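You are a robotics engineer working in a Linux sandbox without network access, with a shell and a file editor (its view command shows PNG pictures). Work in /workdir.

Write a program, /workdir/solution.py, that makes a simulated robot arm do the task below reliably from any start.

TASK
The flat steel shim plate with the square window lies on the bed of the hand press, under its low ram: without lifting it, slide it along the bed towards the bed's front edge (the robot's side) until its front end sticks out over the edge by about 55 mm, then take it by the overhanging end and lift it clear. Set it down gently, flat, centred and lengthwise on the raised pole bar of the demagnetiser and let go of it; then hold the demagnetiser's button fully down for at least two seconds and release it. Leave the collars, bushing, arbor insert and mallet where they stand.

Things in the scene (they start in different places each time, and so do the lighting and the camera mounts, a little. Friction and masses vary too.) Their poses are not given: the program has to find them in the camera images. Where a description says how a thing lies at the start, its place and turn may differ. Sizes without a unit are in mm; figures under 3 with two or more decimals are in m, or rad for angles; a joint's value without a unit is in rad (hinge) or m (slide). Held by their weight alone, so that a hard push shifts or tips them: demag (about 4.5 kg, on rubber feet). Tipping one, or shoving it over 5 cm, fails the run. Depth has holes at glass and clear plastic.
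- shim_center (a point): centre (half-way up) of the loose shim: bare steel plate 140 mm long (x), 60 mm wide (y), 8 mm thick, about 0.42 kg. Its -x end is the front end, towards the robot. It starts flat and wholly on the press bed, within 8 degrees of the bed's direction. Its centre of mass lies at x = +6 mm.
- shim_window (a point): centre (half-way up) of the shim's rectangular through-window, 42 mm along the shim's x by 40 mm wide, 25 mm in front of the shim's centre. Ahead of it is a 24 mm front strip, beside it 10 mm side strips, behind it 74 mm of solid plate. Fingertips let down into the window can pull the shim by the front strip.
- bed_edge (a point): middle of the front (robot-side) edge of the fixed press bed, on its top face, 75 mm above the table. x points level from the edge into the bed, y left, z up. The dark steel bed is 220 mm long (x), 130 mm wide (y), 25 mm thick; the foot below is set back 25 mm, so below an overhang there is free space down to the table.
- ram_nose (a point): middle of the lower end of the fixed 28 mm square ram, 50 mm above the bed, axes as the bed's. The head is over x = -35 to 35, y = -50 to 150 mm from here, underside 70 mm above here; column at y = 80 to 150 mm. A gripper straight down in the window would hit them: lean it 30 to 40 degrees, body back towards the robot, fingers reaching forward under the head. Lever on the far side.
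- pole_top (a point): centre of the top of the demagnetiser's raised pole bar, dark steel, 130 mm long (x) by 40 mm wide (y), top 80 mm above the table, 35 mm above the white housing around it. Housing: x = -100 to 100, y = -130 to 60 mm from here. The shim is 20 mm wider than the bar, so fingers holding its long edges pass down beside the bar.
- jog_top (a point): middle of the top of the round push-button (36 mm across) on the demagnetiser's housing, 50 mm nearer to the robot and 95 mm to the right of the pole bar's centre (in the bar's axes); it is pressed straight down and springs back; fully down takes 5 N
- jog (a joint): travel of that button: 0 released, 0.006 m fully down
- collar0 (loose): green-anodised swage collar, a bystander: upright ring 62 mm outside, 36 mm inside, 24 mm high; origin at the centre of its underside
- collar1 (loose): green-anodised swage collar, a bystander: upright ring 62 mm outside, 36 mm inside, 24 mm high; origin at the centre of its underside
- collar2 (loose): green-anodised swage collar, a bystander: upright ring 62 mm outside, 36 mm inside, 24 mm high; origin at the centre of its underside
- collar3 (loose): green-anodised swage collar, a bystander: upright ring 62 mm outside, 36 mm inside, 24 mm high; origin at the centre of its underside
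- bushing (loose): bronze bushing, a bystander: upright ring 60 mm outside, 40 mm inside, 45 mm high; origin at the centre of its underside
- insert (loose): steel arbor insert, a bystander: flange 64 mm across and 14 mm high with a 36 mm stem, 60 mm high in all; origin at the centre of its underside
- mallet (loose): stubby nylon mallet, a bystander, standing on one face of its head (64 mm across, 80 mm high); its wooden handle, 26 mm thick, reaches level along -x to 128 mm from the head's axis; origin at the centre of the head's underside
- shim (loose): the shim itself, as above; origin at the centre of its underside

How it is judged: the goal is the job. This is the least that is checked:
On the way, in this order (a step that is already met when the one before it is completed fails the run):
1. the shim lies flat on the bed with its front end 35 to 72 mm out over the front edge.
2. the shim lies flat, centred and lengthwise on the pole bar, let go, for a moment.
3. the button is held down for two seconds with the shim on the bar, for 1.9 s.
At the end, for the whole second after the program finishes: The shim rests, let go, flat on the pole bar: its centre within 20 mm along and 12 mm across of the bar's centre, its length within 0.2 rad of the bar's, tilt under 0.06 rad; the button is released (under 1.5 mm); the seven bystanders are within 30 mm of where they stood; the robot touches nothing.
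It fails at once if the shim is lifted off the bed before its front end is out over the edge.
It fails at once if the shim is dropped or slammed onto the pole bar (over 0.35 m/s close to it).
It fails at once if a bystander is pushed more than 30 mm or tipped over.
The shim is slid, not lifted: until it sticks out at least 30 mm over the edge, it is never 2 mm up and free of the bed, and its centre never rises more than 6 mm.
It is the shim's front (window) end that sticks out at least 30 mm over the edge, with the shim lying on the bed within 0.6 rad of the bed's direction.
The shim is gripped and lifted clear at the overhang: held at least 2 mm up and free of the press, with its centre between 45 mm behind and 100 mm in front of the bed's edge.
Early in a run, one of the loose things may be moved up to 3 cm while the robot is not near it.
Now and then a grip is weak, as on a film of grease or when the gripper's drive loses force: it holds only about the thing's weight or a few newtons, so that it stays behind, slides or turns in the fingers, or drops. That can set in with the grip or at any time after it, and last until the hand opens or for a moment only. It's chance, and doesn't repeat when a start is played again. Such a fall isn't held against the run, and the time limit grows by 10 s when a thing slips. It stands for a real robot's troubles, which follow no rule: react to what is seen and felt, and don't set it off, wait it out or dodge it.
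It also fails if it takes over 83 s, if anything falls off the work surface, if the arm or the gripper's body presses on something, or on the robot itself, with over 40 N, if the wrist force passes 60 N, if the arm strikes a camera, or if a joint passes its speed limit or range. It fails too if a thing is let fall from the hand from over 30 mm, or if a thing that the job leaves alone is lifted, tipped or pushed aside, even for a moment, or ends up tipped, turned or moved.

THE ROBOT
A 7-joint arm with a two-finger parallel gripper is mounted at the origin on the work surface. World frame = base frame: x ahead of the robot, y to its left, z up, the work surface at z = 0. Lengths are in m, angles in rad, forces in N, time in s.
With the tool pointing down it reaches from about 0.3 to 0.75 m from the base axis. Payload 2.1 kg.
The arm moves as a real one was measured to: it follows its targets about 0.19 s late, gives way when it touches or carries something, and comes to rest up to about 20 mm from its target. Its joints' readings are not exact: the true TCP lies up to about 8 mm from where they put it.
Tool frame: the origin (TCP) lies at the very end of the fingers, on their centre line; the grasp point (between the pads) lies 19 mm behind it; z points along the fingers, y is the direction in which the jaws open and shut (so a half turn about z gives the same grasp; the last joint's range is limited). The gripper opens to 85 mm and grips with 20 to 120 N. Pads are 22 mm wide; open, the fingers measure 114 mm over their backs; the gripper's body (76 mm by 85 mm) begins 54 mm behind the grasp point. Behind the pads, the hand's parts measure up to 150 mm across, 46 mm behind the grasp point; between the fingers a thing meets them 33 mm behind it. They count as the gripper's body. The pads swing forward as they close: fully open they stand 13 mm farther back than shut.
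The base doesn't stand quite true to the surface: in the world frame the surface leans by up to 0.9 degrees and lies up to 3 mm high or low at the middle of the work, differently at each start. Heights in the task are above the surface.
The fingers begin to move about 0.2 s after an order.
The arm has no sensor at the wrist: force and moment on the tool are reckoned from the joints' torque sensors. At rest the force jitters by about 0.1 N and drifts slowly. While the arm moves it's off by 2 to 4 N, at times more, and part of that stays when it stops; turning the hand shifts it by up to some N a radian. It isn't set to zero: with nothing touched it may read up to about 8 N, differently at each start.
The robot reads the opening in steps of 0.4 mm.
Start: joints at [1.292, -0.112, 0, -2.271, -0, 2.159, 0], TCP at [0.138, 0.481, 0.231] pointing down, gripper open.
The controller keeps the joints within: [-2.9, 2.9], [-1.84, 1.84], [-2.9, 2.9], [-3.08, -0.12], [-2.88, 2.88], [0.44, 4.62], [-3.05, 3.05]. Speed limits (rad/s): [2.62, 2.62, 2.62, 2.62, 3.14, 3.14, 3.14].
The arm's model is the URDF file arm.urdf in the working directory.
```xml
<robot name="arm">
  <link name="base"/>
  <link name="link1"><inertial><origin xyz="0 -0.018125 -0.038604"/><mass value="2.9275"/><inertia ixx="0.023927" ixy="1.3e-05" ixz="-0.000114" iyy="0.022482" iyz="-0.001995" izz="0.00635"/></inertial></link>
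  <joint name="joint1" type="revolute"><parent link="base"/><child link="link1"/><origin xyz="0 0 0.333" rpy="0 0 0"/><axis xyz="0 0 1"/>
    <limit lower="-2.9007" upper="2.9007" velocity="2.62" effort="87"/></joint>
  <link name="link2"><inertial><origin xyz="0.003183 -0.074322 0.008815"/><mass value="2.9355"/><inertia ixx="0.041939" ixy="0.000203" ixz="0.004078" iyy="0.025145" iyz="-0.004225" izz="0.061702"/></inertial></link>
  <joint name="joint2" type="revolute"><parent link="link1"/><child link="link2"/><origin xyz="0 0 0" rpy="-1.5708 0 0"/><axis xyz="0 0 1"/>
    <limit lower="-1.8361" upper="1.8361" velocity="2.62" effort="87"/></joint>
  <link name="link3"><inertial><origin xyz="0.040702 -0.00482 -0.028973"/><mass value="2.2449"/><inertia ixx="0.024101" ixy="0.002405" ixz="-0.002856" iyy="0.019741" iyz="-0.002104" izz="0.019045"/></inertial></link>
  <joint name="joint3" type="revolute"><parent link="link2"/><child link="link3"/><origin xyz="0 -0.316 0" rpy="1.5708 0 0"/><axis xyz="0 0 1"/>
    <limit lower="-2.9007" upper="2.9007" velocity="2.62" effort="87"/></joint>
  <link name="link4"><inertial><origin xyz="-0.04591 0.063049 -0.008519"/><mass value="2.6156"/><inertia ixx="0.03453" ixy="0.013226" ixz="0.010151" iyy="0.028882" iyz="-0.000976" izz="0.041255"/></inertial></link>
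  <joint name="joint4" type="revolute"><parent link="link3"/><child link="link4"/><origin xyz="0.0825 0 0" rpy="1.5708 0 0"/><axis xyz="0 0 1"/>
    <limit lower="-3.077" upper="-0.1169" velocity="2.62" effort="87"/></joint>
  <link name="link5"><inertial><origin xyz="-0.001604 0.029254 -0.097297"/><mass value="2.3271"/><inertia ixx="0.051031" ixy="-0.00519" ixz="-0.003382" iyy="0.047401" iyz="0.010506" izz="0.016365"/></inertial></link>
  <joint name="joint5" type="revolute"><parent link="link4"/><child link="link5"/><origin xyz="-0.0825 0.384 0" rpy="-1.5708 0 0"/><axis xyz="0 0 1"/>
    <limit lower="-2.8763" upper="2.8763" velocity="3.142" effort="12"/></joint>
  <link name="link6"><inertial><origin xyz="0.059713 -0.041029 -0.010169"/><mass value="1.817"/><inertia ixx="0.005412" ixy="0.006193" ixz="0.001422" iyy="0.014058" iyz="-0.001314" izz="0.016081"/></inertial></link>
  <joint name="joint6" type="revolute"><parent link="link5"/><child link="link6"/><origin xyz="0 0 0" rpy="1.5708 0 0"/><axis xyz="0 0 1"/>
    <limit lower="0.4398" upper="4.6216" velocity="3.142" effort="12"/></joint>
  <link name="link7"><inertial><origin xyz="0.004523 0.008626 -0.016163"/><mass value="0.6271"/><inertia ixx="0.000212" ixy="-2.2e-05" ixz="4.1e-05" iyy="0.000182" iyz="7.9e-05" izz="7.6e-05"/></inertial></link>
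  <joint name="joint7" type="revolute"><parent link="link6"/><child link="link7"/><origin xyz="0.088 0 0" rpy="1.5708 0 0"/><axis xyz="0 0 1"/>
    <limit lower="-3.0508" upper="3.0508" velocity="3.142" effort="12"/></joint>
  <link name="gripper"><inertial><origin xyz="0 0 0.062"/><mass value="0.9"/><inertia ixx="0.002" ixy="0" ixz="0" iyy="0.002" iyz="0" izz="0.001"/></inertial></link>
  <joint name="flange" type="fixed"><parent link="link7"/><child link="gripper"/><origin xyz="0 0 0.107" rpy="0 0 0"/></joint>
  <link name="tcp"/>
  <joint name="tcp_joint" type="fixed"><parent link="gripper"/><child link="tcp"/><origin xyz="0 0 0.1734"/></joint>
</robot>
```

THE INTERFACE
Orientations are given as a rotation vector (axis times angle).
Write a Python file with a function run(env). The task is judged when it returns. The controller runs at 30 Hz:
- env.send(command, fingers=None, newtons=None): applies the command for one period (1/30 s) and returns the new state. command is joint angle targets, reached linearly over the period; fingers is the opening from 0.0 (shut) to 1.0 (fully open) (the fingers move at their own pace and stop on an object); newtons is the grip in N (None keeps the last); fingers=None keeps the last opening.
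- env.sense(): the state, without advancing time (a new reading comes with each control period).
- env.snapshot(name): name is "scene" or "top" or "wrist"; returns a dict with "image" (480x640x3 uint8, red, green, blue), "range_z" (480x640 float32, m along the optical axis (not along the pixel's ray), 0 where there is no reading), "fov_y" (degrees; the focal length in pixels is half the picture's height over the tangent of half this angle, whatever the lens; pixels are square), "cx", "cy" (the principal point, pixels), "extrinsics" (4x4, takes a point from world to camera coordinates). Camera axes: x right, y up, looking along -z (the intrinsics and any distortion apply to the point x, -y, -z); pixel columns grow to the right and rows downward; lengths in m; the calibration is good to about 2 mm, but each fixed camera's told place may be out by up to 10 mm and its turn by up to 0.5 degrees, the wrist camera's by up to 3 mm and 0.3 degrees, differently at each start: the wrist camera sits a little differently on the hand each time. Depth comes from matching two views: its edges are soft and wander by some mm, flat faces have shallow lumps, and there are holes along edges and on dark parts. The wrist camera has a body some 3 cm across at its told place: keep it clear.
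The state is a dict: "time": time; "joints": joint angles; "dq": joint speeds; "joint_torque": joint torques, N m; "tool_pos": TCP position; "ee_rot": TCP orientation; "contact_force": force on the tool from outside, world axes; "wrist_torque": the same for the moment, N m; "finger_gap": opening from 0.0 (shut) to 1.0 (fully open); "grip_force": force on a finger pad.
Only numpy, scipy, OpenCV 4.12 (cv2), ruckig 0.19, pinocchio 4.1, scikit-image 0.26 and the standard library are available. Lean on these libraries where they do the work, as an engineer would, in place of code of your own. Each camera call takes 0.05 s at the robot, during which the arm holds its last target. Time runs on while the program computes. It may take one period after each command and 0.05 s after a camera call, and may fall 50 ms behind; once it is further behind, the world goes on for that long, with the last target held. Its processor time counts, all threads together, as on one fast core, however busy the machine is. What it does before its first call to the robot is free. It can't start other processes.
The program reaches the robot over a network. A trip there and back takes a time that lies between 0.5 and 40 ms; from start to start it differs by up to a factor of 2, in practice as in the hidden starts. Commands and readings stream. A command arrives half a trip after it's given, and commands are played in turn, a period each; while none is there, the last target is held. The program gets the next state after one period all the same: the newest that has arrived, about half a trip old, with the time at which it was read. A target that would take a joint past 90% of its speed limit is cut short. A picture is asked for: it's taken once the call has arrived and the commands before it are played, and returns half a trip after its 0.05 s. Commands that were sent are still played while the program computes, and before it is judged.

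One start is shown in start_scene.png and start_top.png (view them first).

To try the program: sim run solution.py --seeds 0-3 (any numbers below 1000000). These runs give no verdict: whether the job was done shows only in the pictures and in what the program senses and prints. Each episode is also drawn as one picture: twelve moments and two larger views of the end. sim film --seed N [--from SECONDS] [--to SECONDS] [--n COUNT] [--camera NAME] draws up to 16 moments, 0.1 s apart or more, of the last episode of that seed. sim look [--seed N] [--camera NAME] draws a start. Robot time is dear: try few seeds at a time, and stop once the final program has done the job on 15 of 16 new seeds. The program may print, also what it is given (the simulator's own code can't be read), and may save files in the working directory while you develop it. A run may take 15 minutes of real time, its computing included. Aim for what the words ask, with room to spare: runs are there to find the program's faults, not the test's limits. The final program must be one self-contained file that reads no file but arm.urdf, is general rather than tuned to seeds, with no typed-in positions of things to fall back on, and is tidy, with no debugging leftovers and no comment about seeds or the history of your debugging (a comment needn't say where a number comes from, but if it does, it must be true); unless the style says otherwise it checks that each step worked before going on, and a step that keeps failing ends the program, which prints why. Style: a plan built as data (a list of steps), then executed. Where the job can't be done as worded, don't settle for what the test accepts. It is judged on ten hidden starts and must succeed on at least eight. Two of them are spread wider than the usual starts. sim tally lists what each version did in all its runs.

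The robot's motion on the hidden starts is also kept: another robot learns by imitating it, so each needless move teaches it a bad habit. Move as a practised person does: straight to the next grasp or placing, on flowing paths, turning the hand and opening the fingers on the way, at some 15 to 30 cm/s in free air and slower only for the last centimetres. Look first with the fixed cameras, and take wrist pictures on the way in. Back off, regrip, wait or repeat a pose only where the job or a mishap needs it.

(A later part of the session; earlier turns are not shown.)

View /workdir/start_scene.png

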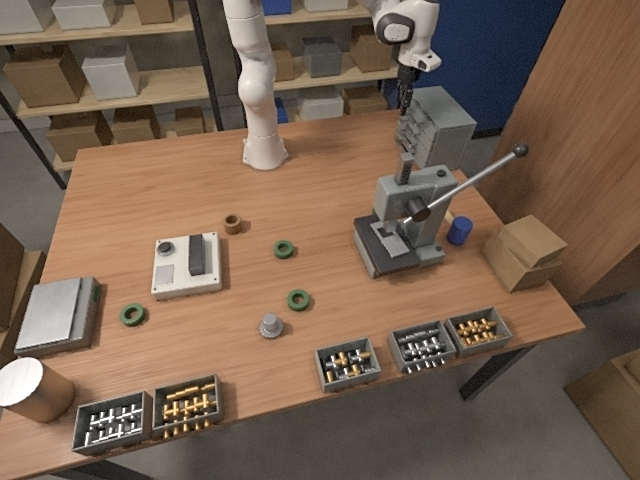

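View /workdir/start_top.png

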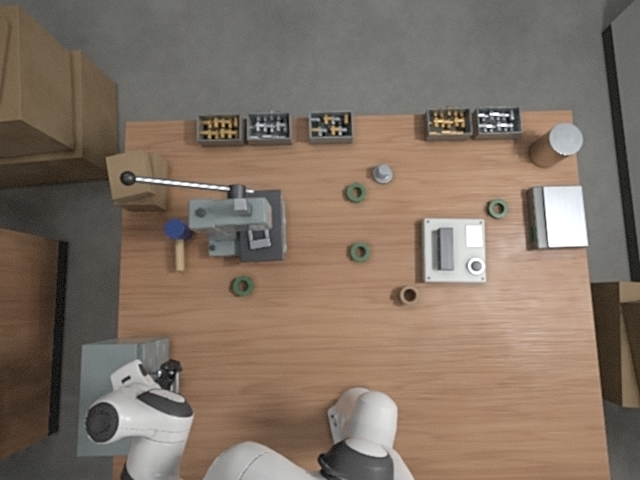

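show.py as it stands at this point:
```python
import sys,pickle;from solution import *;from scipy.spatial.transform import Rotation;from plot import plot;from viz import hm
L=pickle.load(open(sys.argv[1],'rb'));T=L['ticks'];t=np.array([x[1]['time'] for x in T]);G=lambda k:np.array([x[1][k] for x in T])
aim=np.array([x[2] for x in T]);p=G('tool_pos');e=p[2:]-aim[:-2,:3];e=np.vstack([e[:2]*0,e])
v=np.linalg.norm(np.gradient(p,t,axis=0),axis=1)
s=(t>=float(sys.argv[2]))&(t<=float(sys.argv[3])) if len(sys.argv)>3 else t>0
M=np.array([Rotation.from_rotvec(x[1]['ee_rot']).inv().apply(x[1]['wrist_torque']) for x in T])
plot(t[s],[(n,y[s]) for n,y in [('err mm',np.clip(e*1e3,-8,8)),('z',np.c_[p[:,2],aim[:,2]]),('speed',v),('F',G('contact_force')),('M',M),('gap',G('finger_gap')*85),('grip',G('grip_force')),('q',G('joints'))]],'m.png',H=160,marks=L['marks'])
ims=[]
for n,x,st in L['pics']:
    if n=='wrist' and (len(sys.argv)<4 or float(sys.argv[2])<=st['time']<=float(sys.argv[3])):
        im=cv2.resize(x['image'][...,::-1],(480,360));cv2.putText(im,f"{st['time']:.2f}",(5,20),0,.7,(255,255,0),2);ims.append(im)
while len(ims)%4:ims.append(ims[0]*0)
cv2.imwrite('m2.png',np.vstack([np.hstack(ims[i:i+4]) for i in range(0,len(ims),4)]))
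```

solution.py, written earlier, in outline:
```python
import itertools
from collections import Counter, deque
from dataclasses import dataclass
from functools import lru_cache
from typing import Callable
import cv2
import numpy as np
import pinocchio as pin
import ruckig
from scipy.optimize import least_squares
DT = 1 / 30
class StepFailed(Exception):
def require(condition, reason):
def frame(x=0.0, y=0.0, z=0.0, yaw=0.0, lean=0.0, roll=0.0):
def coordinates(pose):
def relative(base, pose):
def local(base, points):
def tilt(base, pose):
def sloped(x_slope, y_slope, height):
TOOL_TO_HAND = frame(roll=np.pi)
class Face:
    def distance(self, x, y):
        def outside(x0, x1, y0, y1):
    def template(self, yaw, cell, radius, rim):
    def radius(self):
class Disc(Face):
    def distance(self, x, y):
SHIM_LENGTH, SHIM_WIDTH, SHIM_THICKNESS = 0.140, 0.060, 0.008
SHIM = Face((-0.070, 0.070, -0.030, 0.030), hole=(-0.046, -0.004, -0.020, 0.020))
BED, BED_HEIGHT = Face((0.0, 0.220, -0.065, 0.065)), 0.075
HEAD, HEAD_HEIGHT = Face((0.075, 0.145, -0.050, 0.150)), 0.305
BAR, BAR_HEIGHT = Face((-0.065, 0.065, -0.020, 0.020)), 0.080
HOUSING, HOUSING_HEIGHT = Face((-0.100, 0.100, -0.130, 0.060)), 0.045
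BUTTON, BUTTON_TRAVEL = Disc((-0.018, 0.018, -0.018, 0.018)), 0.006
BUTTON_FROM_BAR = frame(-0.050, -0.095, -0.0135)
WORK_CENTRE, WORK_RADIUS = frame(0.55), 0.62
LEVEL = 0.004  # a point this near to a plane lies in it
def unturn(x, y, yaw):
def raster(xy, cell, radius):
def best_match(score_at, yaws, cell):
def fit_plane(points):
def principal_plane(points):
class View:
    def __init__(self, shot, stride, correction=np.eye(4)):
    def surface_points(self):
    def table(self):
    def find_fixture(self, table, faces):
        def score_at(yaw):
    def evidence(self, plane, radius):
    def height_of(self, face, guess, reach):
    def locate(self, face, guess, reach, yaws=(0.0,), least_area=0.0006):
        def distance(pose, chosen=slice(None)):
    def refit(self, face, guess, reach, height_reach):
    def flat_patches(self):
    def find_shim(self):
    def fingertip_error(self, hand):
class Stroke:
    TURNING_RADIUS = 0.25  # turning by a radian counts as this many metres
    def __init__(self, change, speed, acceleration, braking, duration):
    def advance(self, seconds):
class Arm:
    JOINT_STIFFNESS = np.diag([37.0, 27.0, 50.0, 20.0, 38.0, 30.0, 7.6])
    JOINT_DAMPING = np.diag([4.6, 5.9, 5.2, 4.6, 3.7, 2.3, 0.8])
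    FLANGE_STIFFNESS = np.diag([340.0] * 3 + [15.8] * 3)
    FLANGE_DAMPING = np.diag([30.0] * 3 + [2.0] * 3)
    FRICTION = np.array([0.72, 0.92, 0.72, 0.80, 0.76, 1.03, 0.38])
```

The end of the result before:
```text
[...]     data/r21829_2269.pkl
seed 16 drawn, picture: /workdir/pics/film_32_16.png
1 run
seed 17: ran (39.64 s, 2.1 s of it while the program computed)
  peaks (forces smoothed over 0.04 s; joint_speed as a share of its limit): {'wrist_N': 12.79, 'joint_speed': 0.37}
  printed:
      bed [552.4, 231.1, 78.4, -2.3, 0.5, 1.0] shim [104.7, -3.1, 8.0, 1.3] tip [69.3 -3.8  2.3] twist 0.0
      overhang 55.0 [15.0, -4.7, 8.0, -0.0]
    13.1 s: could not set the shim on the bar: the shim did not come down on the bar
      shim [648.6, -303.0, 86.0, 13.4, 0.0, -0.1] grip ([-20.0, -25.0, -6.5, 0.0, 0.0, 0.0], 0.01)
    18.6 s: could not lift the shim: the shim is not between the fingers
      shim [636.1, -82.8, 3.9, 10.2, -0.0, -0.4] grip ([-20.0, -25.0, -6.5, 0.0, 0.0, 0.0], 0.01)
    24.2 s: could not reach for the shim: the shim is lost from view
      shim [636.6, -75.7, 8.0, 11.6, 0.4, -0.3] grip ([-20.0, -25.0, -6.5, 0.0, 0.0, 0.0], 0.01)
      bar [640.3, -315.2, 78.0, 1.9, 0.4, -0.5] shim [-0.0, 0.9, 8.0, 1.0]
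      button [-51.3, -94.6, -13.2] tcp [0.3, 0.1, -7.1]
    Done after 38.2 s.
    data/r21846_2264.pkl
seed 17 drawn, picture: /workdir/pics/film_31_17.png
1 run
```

```bash
cd /workdir; python show.py data/r21846_2264.pkl 15.5 33; sim film --seed 17 --from 17.3 --to 19.0 --n 16 --camera wrist
```

View /workdir/m.png

View /workdir/m2.png

```text
picture: /workdir/pics/part_3_17.png
```

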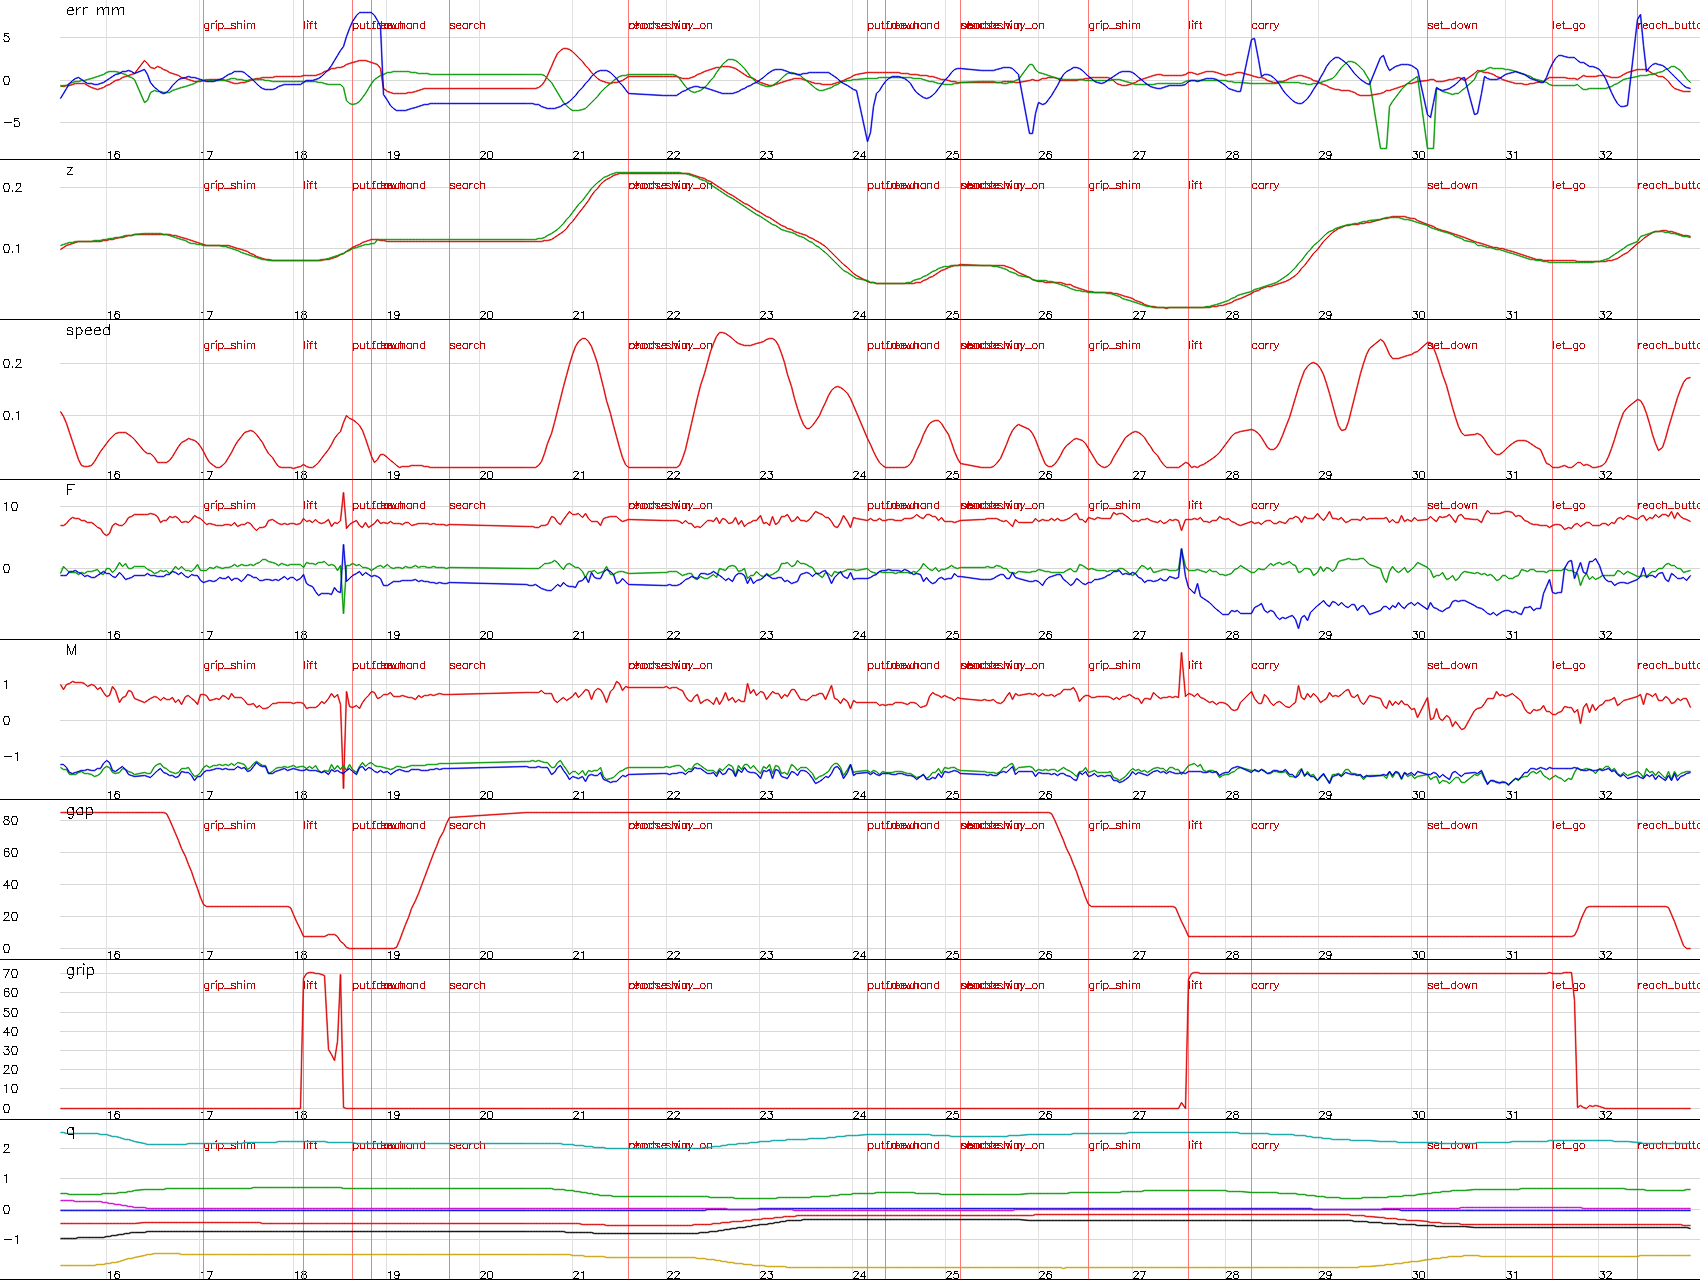

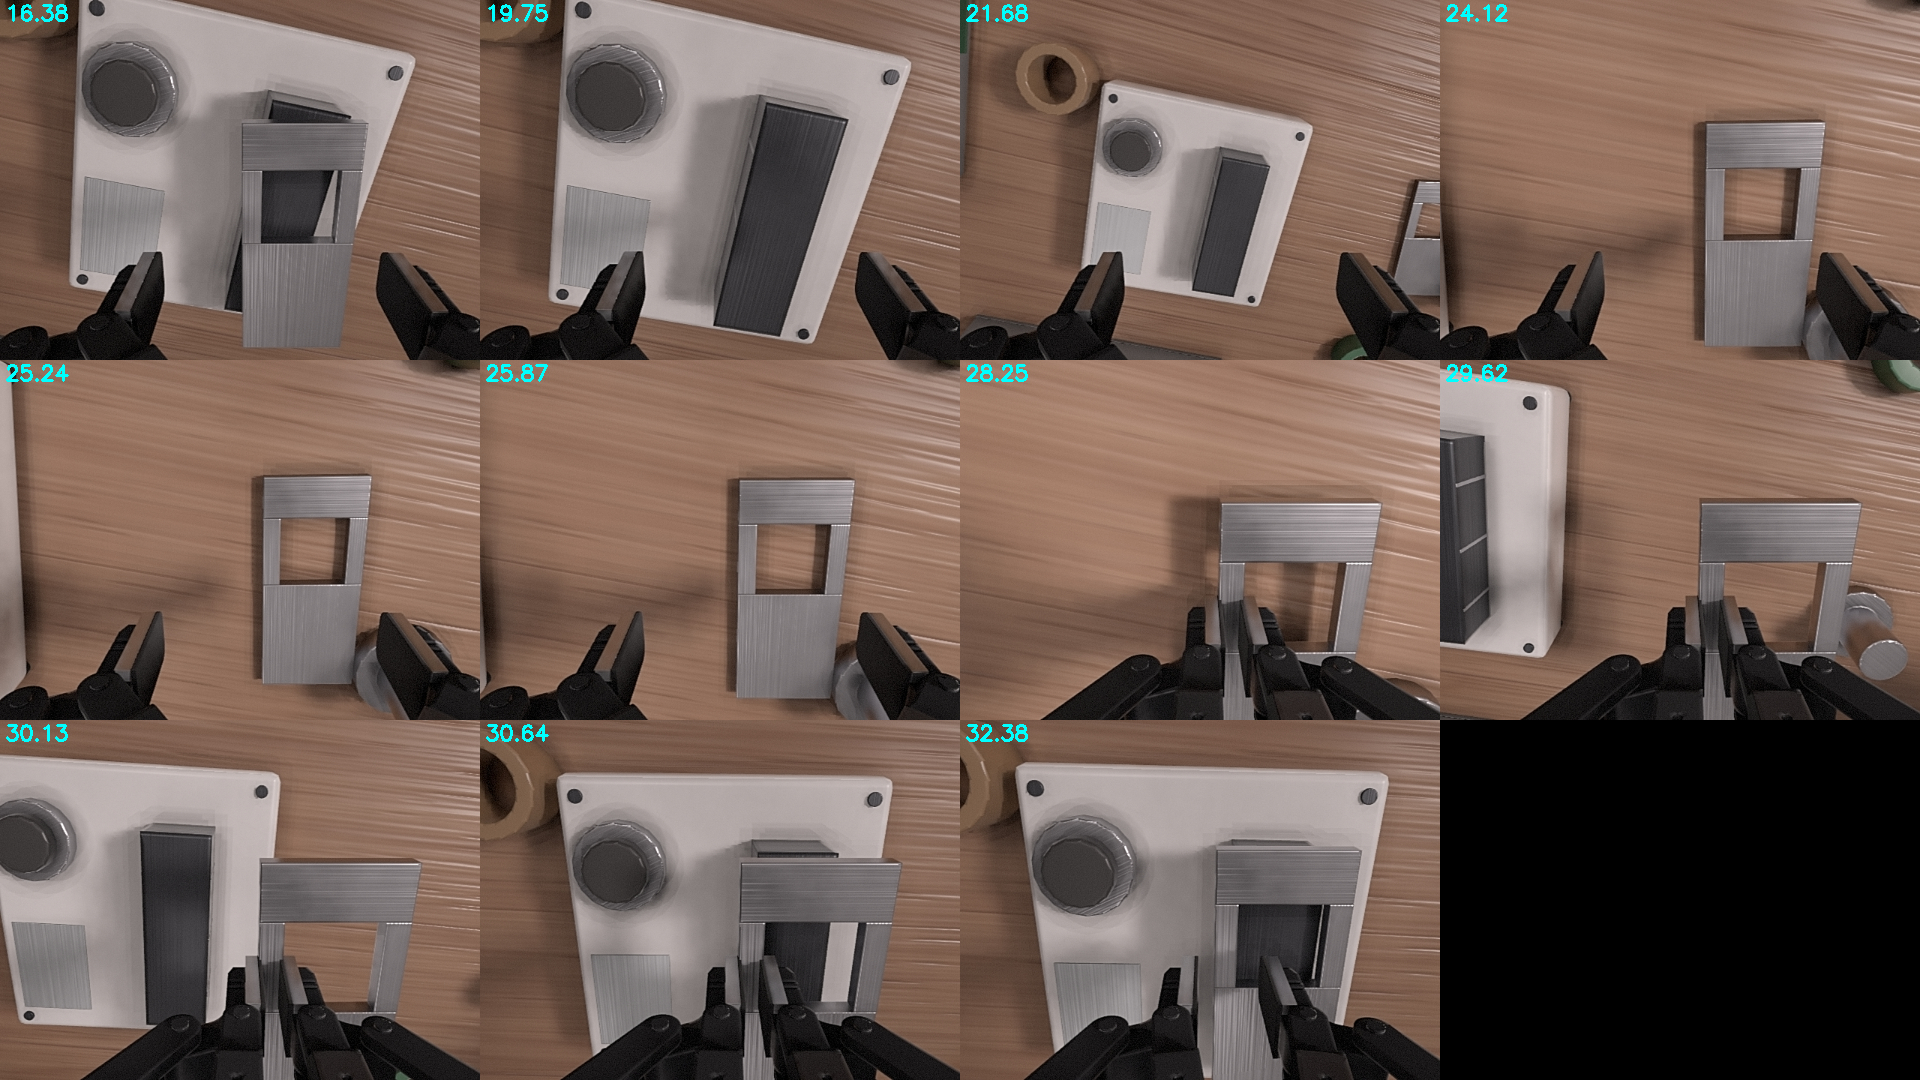

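```bash
cd /workdir; cat > t18.py <<'E'
from solution import *
import pickle,glob
np.set_printoptions(precision=1,suppress=True,linewidth=150)
for f in sorted(glob.glob('data/r21*.pkl')):
    L=pickle.load(open(f,'rb'));T=L['ticks'];t=np.array([x[1]['time'] for x in T]);F=np.array([x[1]['contact_force'] for x in T]);dq=np.array([abs(x[1]['dq']).max() for x in T]);g=np.array([x[1]['grip_force'] for x in T])
    u=F[0].copy();ex=[]
    for i in range(len(t)):
        e=np.linalg.norm(F[i]-u);ex.append(e)
        if e<8 and dq[i]>.05:u+=.05*(F[i]-u)
    ex=np.array(ex);M=L['marks'];seg=lambda n:[(t>a[0])&(t<b[0]) for a,b in zip(M,M[1:]) if a[1]==n][0]
    ch=np.array([F[i]-np.median(F[max(i-11,0):i+1],0) for i in range(len(t))])
    k=[x for x in L['know'] if x[0]=='hook_window'][0][2];ram=None
    for n,s,st in L['pics'][2:4]:
        P=local(k['bed'],View(s,1,k['correction']).surface_points());r=P[(abs(P[:,1])<.01)&(P[:,0]>.08)&(P[:,0]<.11)&(P[:,2]>.055)&(P[:,2]<.075)]
        if len(r)>100 and st['time']<2.6: ram=np.median(r[:,0])*1e3
    try:c=seg('carry');print(f[5:],'reach %.1f hook %.1f slide %.1f'%tuple(ex[seg(n)].max() for n in('reach_press','hook_window','slide_out')),'carry %.1f jz %.1f j %.1f'%(ex[c].max(),abs(ch[c,2]).max(),np.linalg.norm(ch[c],axis=1).max()),'gripmin %.0f'%g[seg('lift')|c].min(),ram)
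    except Exception as e:print(f,e)
E
python t18.py
```

```text
r21196_9996.pkl reach 2.4 hook 2.0 slide 2.7 carry 2.6 jz 1.6 j 2.8 gripmin 107 None
r21199_9995.pkl reach 3.6 hook 3.6 slide 3.1 carry 2.6 jz 1.5 j 2.7 gripmin 107 100.42629272546866
data/r21288_12098.pkl list index out of range
r21344_13421.pkl reach 4.0 hook 6.5 slide 2.5 carry 3.4 jz 1.8 j 2.6 gripmin 77 101.6940081789846
r21372_14517.pkl reach 2.8 hook 2.7 slide 3.5 carry 3.5 jz 1.4 j 2.2 gripmin 76 100.39734302078297
r21406_15613.pkl reach 3.8 hook 3.5 slide 2.6 carry 3.8 jz 2.1 j 2.6 gripmin 76 99.72911706194748
r21458_17247.pkl reach 4.1 hook 7.3 slide 2.5 carry 3.3 jz 1.6 j 2.4 gripmin 2 101.52050328345666
r21501_18357.pkl reach 3.0 hook 2.4 slide 2.1 carry 3.6 jz 1.9 j 3.3 gripmin 3 100.46917199497769
r21550_19171.pkl reach 4.1 hook 3.9 slide 3.7 carry 3.1 jz 1.6 j 3.0 gripmin 2 99.81383045826954
r21618_22456.pkl reach 2.5 hook 3.3 slide 1.8 carry 3.6 jz 2.8 j 3.3 gripmin 76 99.41188293231593
r21621_22448.pkl reach 3.1 hook 3.0 slide 2.0 carry 2.8 jz 1.6 j 2.5 gripmin 76 99.21536276658047
r21623_22446.pkl reach 3.0 hook 3.1 slide 3.2 carry 3.3 jz 2.3 j 2.6 gripmin 2 100.4233591559363
r21631_22451.pkl reach 3.3 hook 2.2 slide 1.9 carry 3.7 jz 3.6 j 3.7 gripmin 2 100.27525643727922
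r21734_29226.pkl reach 2.5 hook 2.8 slide 1.6 carry 3.4 jz 2.1 j 2.9 gripmin 76 99.2302992230641
r21739_29215.pkl reach 2.8 hook 1.9 slide 1.9 carry 3.6 jz 1.9 j 3.3 gripmin 2 99.13930314756232
r21747_29217.pkl reach 2.3 hook 2.0 slide 2.8 carry 6.7 jz 4.1 j 6.0 gripmin 4 None
r21751_29221.pkl reach 2.9 hook 2.8 slide 2.2 carry 4.8 jz 4.6 j 4.6 gripmin 0 99.72406753443892
r21829_2269.pkl reach 2.5 hook 2.4 slide 2.9 carry 2.7 jz 1.3 j 2.5 gripmin 76 None
r21829_2270.pkl reach 2.6 hook 2.4 slide 4.0 carry 2.9 jz 2.6 j 3.1 gripmin 77 100.56136121071818
r21846_2264.pkl reach 2.4 hook 3.0 slide 1.5 carry 3.4 jz 1.7 j 2.9 gripmin 76 99.0696862820918
```

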